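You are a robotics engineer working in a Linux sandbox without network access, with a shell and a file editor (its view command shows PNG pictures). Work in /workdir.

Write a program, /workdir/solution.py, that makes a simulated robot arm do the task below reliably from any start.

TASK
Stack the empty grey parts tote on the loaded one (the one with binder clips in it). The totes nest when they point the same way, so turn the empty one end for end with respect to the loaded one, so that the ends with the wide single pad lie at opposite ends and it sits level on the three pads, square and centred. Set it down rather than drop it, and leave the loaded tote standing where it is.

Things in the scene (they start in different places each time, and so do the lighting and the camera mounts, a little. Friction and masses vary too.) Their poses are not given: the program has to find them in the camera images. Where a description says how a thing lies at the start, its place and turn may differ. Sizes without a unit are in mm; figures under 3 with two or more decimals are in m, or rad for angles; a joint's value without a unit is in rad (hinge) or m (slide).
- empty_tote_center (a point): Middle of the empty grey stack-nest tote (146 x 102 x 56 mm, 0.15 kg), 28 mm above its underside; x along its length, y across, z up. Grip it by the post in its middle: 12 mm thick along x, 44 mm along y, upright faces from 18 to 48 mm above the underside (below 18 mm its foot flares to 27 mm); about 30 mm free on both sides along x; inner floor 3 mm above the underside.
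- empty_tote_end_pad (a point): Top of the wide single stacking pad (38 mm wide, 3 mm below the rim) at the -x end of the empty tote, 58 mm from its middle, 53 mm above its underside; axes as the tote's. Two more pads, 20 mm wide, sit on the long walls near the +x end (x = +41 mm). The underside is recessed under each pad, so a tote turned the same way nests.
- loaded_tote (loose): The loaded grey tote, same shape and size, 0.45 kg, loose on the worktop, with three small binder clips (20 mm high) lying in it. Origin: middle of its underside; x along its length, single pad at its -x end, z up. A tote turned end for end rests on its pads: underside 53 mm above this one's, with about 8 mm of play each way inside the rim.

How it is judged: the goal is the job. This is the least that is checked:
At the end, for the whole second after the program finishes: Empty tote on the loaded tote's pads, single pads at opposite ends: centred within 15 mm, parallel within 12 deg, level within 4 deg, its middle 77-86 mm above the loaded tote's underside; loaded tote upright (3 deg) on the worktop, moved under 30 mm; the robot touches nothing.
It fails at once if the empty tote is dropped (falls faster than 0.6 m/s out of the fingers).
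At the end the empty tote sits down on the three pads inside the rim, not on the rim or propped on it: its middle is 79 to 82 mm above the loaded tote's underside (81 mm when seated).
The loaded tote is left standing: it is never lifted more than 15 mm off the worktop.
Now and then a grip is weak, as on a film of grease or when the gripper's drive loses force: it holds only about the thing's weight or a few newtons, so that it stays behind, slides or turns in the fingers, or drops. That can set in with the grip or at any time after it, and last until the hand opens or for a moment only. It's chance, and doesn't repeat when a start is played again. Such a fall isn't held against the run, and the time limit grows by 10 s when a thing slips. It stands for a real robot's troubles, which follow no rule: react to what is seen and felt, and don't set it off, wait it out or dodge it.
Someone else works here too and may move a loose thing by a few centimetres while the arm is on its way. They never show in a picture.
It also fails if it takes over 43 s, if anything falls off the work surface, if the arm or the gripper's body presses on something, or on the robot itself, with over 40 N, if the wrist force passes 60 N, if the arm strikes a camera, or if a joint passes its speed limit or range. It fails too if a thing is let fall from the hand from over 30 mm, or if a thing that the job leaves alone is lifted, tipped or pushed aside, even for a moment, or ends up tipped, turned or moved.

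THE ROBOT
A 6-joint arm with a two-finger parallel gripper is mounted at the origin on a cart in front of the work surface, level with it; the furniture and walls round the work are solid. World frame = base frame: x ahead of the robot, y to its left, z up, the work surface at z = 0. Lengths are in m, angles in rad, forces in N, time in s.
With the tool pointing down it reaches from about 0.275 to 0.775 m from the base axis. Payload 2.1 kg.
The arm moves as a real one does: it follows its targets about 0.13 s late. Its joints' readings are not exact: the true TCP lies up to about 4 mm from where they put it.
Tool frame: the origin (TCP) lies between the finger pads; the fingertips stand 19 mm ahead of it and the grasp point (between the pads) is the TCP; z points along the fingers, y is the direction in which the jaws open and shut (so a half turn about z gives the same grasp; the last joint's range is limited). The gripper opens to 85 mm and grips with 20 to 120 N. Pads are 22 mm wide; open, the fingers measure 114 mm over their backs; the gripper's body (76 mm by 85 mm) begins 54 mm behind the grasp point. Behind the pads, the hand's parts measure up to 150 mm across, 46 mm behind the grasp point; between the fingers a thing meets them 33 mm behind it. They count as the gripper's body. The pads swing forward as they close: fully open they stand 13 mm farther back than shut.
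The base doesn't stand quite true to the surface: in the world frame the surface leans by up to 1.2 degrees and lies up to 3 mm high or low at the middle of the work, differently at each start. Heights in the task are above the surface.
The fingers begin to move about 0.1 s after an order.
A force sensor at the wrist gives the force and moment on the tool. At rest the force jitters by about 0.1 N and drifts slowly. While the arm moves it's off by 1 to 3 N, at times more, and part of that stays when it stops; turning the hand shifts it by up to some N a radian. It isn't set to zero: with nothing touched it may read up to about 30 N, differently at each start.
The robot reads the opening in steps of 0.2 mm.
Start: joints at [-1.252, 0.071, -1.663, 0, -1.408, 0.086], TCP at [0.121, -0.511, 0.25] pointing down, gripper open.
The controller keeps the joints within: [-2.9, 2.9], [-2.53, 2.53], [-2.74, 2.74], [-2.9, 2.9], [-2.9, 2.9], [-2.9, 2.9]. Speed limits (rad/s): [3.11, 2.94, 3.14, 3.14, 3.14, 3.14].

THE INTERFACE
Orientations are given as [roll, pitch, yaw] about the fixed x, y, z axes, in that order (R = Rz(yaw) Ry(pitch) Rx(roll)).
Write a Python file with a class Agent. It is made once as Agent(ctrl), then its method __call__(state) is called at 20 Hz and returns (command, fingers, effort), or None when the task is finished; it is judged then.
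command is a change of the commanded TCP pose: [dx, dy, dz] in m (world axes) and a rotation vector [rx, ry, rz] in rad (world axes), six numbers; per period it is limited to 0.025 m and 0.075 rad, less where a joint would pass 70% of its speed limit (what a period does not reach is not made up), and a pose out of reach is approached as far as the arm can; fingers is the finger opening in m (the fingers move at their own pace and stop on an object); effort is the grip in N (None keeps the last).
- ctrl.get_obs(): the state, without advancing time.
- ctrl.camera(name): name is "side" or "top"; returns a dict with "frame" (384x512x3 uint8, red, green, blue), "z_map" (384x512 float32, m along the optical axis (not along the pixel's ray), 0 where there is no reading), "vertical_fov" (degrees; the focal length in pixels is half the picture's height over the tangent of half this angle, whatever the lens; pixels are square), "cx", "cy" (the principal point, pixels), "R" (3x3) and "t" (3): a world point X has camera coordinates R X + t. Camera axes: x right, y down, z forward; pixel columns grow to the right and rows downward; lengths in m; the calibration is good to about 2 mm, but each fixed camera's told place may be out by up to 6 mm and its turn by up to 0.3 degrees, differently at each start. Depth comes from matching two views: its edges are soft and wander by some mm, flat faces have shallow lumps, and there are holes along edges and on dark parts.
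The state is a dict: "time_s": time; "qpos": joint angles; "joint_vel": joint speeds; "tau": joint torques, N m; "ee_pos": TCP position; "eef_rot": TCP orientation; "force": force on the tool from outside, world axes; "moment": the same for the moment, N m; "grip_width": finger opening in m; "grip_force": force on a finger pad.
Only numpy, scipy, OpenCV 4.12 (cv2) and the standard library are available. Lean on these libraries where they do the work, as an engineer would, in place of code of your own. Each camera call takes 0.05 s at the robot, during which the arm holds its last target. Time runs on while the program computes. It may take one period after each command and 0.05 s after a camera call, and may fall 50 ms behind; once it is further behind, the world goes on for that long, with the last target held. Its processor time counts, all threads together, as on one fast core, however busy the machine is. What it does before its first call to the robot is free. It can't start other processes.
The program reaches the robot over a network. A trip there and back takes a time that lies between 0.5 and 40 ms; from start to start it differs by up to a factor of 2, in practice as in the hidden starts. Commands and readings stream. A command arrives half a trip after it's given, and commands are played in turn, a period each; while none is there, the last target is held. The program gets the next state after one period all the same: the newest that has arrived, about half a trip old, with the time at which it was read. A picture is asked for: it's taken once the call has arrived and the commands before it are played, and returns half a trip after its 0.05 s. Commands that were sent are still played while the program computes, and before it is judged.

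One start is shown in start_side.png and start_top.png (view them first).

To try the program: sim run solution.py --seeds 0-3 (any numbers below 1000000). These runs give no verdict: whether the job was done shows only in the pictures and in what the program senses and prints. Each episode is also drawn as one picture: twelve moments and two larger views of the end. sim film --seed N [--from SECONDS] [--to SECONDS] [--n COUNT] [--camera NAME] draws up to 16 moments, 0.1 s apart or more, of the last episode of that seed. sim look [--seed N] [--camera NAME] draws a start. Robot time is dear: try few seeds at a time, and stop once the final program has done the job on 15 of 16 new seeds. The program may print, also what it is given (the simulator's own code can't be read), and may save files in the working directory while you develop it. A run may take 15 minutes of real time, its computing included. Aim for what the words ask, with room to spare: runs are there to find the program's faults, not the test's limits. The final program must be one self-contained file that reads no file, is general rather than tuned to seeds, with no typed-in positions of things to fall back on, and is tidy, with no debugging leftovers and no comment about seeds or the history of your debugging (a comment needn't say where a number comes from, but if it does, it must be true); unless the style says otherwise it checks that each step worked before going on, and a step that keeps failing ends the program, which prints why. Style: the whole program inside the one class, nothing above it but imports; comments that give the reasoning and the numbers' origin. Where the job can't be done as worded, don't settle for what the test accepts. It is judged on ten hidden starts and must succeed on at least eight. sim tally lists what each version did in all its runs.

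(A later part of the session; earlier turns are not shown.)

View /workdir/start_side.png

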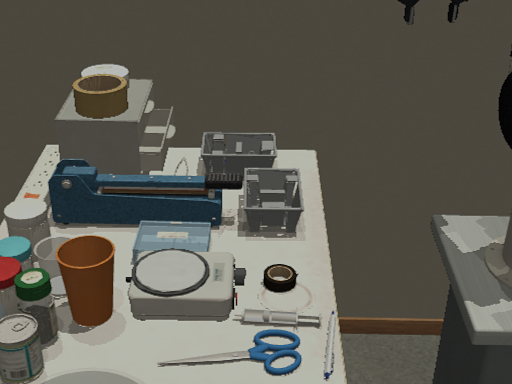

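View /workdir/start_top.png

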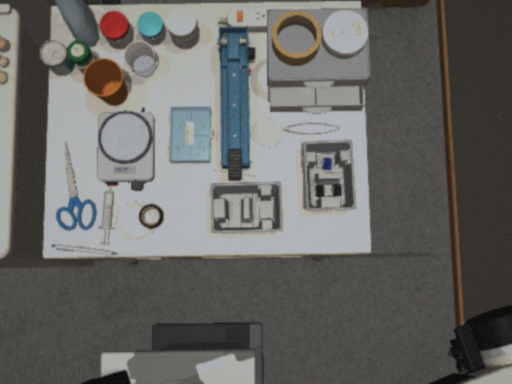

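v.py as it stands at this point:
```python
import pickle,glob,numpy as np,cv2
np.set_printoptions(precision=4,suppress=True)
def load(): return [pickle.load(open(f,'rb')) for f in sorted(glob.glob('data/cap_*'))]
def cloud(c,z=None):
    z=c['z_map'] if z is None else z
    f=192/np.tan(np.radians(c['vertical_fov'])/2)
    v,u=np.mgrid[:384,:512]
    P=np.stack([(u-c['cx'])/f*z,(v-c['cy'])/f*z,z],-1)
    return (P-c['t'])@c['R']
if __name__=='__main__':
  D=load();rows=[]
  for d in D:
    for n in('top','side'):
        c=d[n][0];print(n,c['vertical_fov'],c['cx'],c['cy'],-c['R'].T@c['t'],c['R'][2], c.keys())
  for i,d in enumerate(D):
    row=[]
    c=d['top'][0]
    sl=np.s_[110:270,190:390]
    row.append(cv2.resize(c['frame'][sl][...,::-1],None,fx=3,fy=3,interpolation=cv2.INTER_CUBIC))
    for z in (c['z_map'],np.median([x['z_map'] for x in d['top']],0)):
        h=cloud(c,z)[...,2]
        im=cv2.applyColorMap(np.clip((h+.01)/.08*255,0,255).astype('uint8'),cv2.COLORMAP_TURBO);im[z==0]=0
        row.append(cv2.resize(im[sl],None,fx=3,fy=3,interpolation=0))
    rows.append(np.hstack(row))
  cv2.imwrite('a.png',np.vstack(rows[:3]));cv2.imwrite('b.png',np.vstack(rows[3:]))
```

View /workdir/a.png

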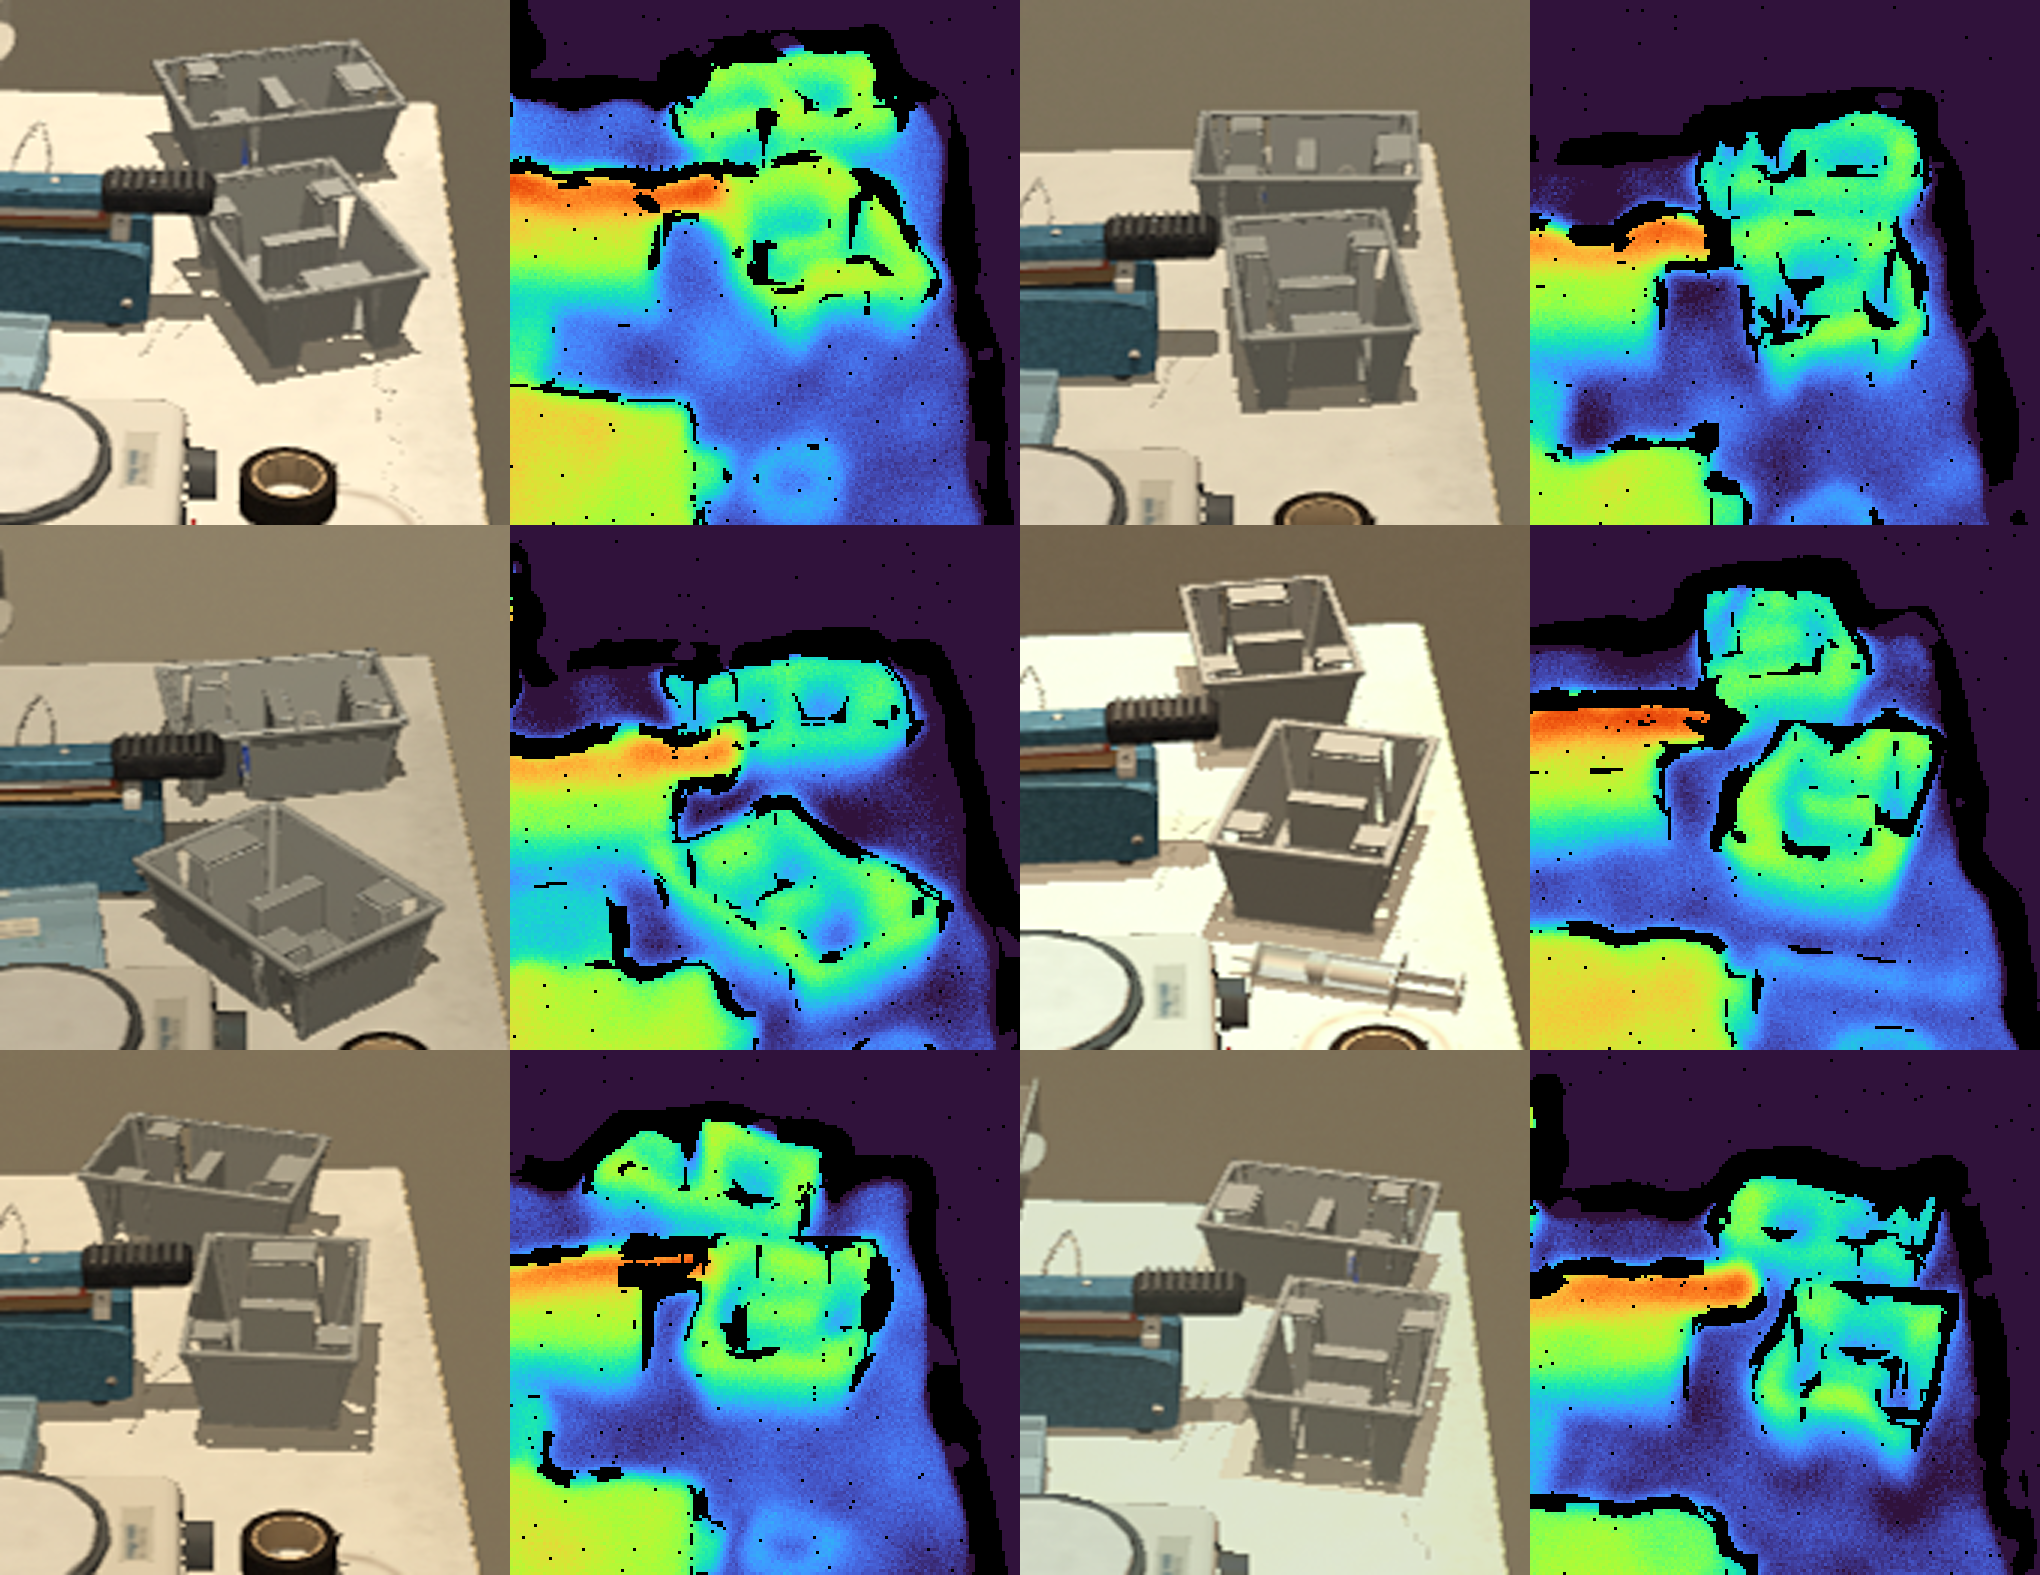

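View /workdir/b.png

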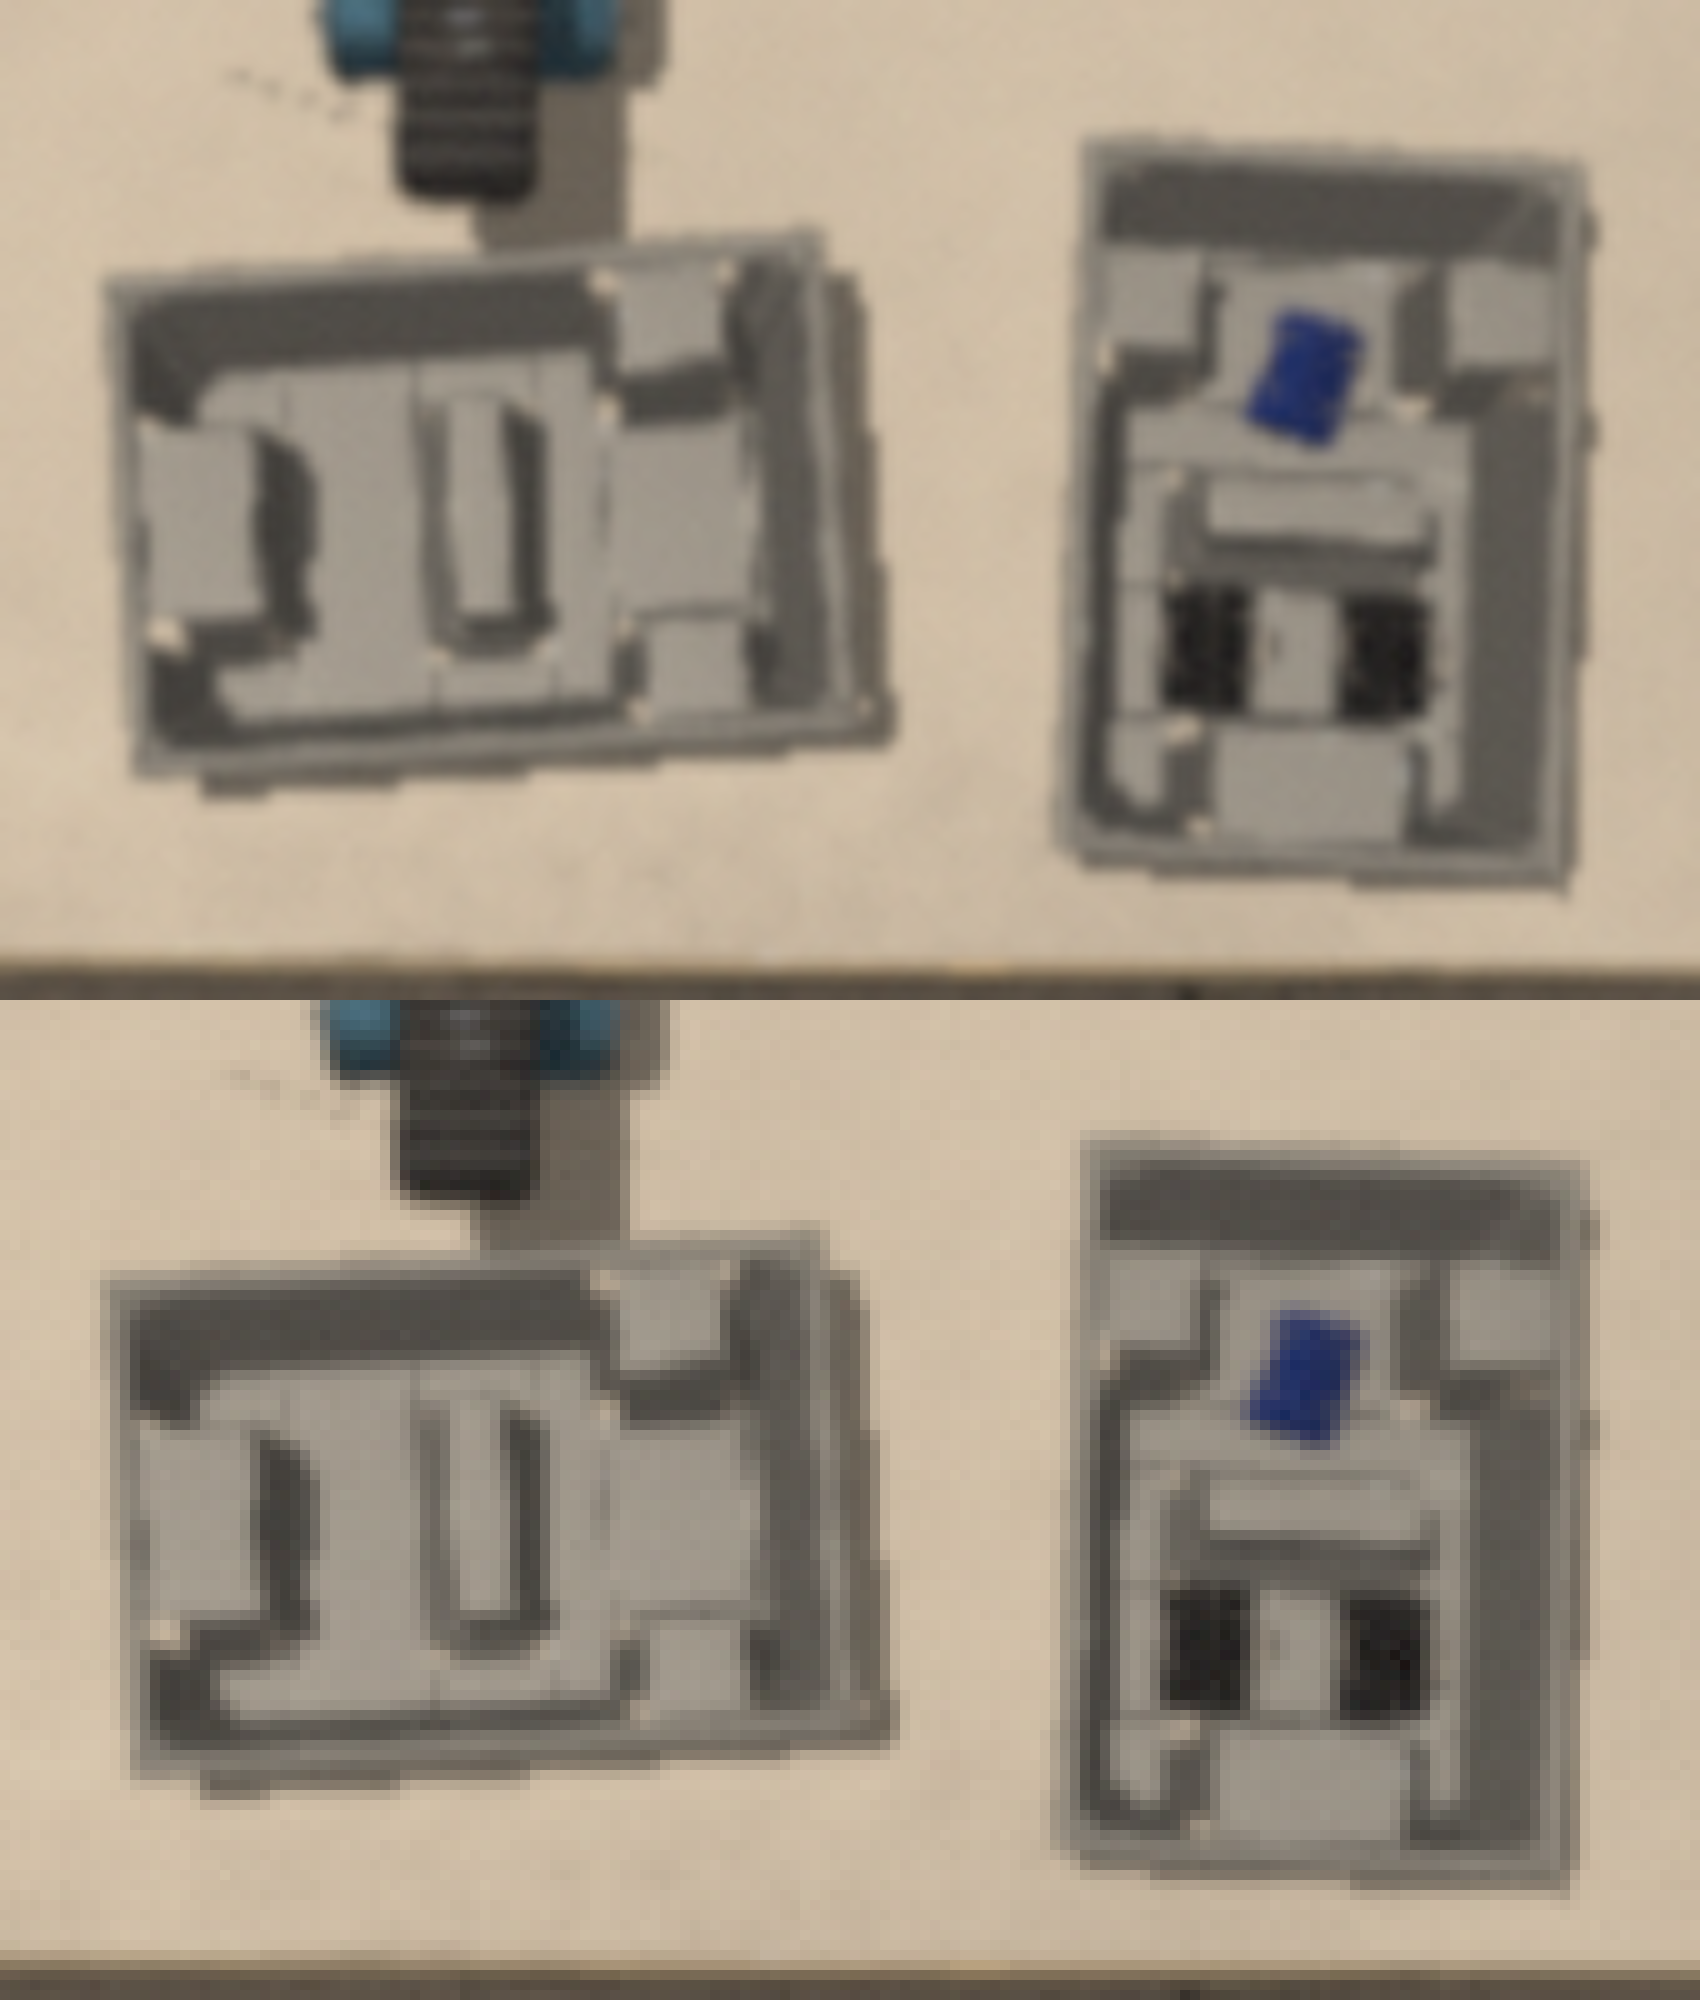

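```bash
cd /workdir; cat > p1.py <<'E'
from v import *
import time
from scipy.spatial.transform import Rotation as Rot
from scipy import ndimage as ndi, optimize as opt
def proj(c,P):
    f=192/np.tan(np.radians(c['vertical_fov'])/2)
    Q=P@c['R'].T+c['t']
    return Q[...,:2]/Q[...,2:]*f+[c['cx'],c['cy']]
def plane(c):
    P=cloud(c)[::3,::3][c['z_map'][::3,::3]>0]
    P=P[(P[:,0]>.25)&(abs(P[:,2])<.02)]
    A=np.c_[P[:,:2],np.ones(len(P))];w=np.array([0,0,np.median(P[:,2])])
    for t in(.012,.008,.005,.004,.004):
        m=abs(A@w-P[:,2])<t;w=np.linalg.lstsq(A[m],P[m,2],rcond=None)[0]
    return w
def hmodel(x,y):
    ax,ay=abs(x),abs(y)
    h=np.clip(56-np.minimum(70-ax,48-ay)*5.5,3,56);h[(ax>73)|(ay>51)]=0
    h[(ax<6)&(ay<22)]=48;h[(x<-47)&(x>-70)&(ay<19)]=53;h[(abs(x-41)<10)&(ay>28)&(ay<48)]=53
    return h/1000
CELL=.004
T=[]
g=np.arange(-96,97,1.);X,Y=np.meshgrid(g,g,indexing='ij')
for a in np.radians(np.arange(0,360,6)):
    x=X*np.cos(a)+Y*np.sin(a);y=-X*np.sin(a)+Y*np.cos(a)
    T.append((a,cv2.GaussianBlur(hmodel(x,y),(0,0),4)[::4,::4].astype('f4'),((abs(x)<82)&(abs(y)<60))[::4,::4].astype('f4')))
def coarse(c,w):
    P=cloud(c);h=np.clip(P[...,2]-P[...,:2]@w[:2]-w[2],0,.07).astype('f4');ok=(c['z_map']>0)
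    h=h[tuple(ndi.distance_transform_edt(~ok,return_distances=False,return_indices=True))]
    G=np.stack(np.meshgrid(np.arange(.2,.9,CELL),np.arange(-.6,.4,CELL),[.04],indexing='ij'),-1)[:,:,0]
    H=cv2.remap(cv2.GaussianBlur(h,(0,0),1),proj(c,G).astype('f4'),None,1)
    H+=np.random.randn(*H.shape).astype('f4')*.0005
    S=np.nan_to_num(np.array([cv2.matchTemplate(H,t,cv2.TM_CCOEFF_NORMED,mask=m) for a,t,m in T]),posinf=0,neginf=0)
    out=[]
    for _ in range(3):
        k,i,j=np.unravel_index(S.argmax(),S.shape)
        out.append((*G[i+24,j+24,:2],T[k][0],S[k,i,j],S[(k+30)%60,max(i-3,0):i+4,max(j-3,0):j+4].max()));S[:,max(i-18,0):i+19,max(j-18,0):j+19]=-1
    return np.array(out)
def edges():
    E=[]
    def seg(a,b,z,signed):
        a=np.array(a,float);b=np.array(b,float);n=max(2,int(np.linalg.norm(b-a)/5));t=(b-a)/np.linalg.norm(b-a)
        for s in (np.arange(n)+.5)/n:E.append([*(a+s*(b-a)),z,*t,0,signed])
    def poly(p,z,s):
        for a,b in zip(p,p[1:]):seg(a,b,z,s)
    r=lambda x,y:[(x,y),(-x,y),(-x,-y),(x,-y),(x,y)]
    poly(r(73,51),56,0);poly(r(69.5,47.5)[::-1],56,1);poly(r(6,22),48,1)
    poly([(-67,-19),(-47,-19),(-47,19),(-67,19)],53,1)
    poly([(31,46),(31,28),(51,28),(51,46)],53,1);poly([(51,-46),(51,-28),(31,-28),(31,-46)],53,1)
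    E=np.array(E);return E[:,:3]/1000,E[:,3:6],E[:,6]
EP,ET,ES=edges()
def prep(c,fr=None):
    I=np.log((c['frame'] if fr is None else fr).astype('f4').mean(2)+10)
    g=np.dstack([cv2.Sobel(I,cv2.CV_32F,1,0,ksize=3),cv2.Sobel(I,cv2.CV_32F,0,1,ksize=3)])/8
    c['g']=g/np.sqrt((g**2).sum(2,keepdims=True)+.1**2)
def score(c,R,p):
    P=np.einsum('nij,mj->nmi',R,EP)+p[:,None];uv=proj(c,P);t=proj(c,P+np.einsum('nij,mj->nmi',R,ET)*.001)-uv
    t/=np.linalg.norm(t,axis=-1,keepdims=True)
    g=cv2.remap(c['g'],uv.astype('f4'),None,cv2.INTER_CUBIC)
    d=g[...,0]*t[...,1]-g[...,1]*t[...,0]
    return np.where(ES>0,d,abs(d)).mean(1)
def pose(v,w):
    v=np.atleast_2d(v);n=np.array([-w[0],-w[1],1]);R0=Rot.from_rotvec(np.cross([0,0,1],n))
    return (R0*Rot.from_rotvec(v[:,2:3]*[0,0,1])).as_matrix(),np.c_[v[:,:2],v[:,:2]@w[:2]+w[2]]
def fit(c,v,w,span):
    v=np.array(v)
    r=opt.differential_evolution(lambda x:-score(c,*pose(x.T,w)),np.c_[v-span,v+span],vectorized=True,updating='deferred',popsize=40,maxiter=40,polish=False,tol=1e-4)
    return r.x,-r.fun
if __name__=='__main__':
  D=load();ims=[];res=[]
  for d in D:
    c=d['top'][0];w=plane(c);ws=plane(d['side'][0]);print('plane',w[:2],w@[.45,-.2,1],'side',ws[:2],ws@[.45,-.2,1])
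    t=time.time();o=coarse(c,w);print(time.time()-t,o[:,3:].ravel())
    row=[]
    for v in o[:2]:
        r=[]
        for n in('top','side'):
            c=d[n][0];prep(c);x,s=fit(c,v[:3],w,np.array([.012,.012,.15]) if n=='top' else np.array([.04,.04,.3]));r.append(x)
            print('  ',n,v[:3],(x-v[:3])*[1e3,1e3,57.3],round(s,3))
            R,p=pose(x,w);g=np.stack(np.meshgrid(np.arange(-90,90,.4),-np.arange(-65,65,.4),[55.]),-1)[:,:,0]/1000
            im=cv2.remap(c['frame'],proj(c,g@R[0].T+p[0]).astype('f4'),None,cv2.INTER_CUBIC)[...,::-1].copy()
            res.append((n,im.copy()))
            for e in EP:cv2.circle(im,(int((e[0]+.09)/.0004),int((.065-e[1])/.0004)),1,(0,0,255),-1)
            row.append(im)
        print('   side-top',(r[1]-r[0])*[1e3,1e3,57.3])
    ims.append(np.hstack(row))
  cv2.imwrite('a.png',np.vstack(ims))
  m=np.mean([i for n,i in res if n=='top'],0).astype('uint8');m=cv2.resize(m,None,fx=3,fy=3)
  for e in EP:cv2.circle(m,(int((e[0]+.09)/.0004*3+1),int((.065-e[1])/.0004*3+1)),2,(0,0,255),-1)
  cv2.imwrite('b.png',m)
E
OMP_NUM_THREADS=1 python3 p1.py
```

View /workdir/a.png

View /workdir/b.png

```text
plane [ 0.0166 -0.0002] -0.004019144707883614 side [0.0165 0.0005] 0.0035092642011991036
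0.2873849868774414 [0.7521 0.3531 0.6765 0.3554 0.4175 0.0038]
   top [ 0.456  -0.328   0.3142] [ 1.7237  1.2591 -0.7632] 0.746
   side [ 0.456  -0.328   0.3142] [ 0.4039 -4.595  -0.9751] 0.691
   side-top [-1.3198 -5.854  -0.2119]
   top [ 0.444  -0.14    5.0265] [-0.8743  4.2306  3.4411] 0.714
   side [ 0.444  -0.14    5.0265] [-1.5098 -1.0523  3.6858] 0.688
   side-top [-0.6355 -5.2829  0.2447]
plane [0.0057 0.0162] 0.004768629950256473 side [0.0073 0.0026] -0.0006379842890613064
0.2833383083343506 [0.7783 0.3747 0.7772 0.4276 0.4674 0.1192]
   top [ 0.468  -0.024   2.1991] [-2.0237  1.6035  1.0761] 0.696
   side [ 0.468  -0.024   2.1991] [ 1.0644 24.9676  1.0328] 0.58
   side-top [ 3.0881 23.3641 -0.0433]
   top [ 0.464  -0.248   0.1047] [-1.1996  3.6693  1.4328] 0.683
   side [ 0.464  -0.248   0.1047] [ 3.3325 34.2182  2.3804] 0.414
   side-top [ 4.5321 30.5489  0.9476]
plane [-0.0158  0.004 ] -0.004529360925313267 side [-0.0186 -0.0033] 0.003261490587184942
0.2850332260131836 [0.8225 0.467  0.7173 0.3274 0.3991 0.0899]
   top [ 0.484 -0.312  5.969] [-2.5547 -1.6426 -0.3572] 0.664
   side [ 0.484 -0.312  5.969] [ -0.8269 -19.9729  -0.3253] 0.646
   side-top [  1.7278 -18.3303   0.0319]
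   top [ 0.444  -0.124   1.4661] [-2.7779 -1.9375 -0.53  ] 0.658
   side [ 0.444  -0.124   1.4661] [ -0.8502 -17.0818  -0.8935] 0.761
   side-top [  1.9277 -15.1443  -0.3635]
plane [0.0017 0.0094] -0.006204525935384262 side [-0.0028  0.0042] 0.0012639185603254863
0.29573655128479004 [0.8093 0.3574 0.7419 0.4599 0.4187 0.0988]
   top [ 0.44   -0.128   4.8171] [ 1.8035  1.0969 -1.9248] 0.696
   side [ 0.44   -0.128   4.8171] [-4.8393  0.7437 -1.5983] 0.66
   side-top [-6.6427 -0.3532  0.3265]
   top [ 0.444  -0.3     6.1785] [-2.1694  2.6215  2.7747] 0.61
   side [ 0.444  -0.3     6.1785] [-8.2387  4.7304  3.8161] 0.656
   side-top [-6.0693  2.1089  1.0414]
plane [-0.0052  0.0183] -0.0005393541174004918 side [0.0021 0.0078] 0.003415820915801807
0.3036074638366699 [0.7714 0.5061 0.7633 0.4084 0.4236 0.058 ]
   top [ 0.432  -0.084   1.2566] [-0.4875 -3.042   0.3904] 0.645
   side [ 0.432  -0.084   1.2566] [1.827  1.289  0.6519] 0.73
   side-top [2.3145 4.3309 0.2615]
   top [ 0.456  -0.296   1.6755] [-0.3086 -0.8408 -0.7428] 0.661
   side [ 0.456  -0.296   1.6755] [ 2.5584  4.2091 -0.2264] 0.662
   side-top [2.867  5.0499 0.5163]
plane [-0.0172 -0.0055] 0.00439601773666288 side [-0.0112 -0.0017] -0.0012876065148708592
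0.29928016662597656 [0.7932 0.34   0.7304 0.3361 0.4298 0.0142]
   top [ 0.44   -0.304   2.9322] [-0.3397  3.4183  0.5423] 0.642
   side [ 0.44   -0.304   2.9322] [ 8.3295 14.1695  1.5349] 0.498
   side-top [ 8.6692 10.7512  0.9926]
   top [ 0.428  -0.116   4.5029] [-3.5956 -2.5275  2.5465] 0.583
   side [ 0.428  -0.116   4.5029] [4.5424 4.7036 1.3949] 0.568
   side-top [ 8.138   7.231  -1.1516]
```

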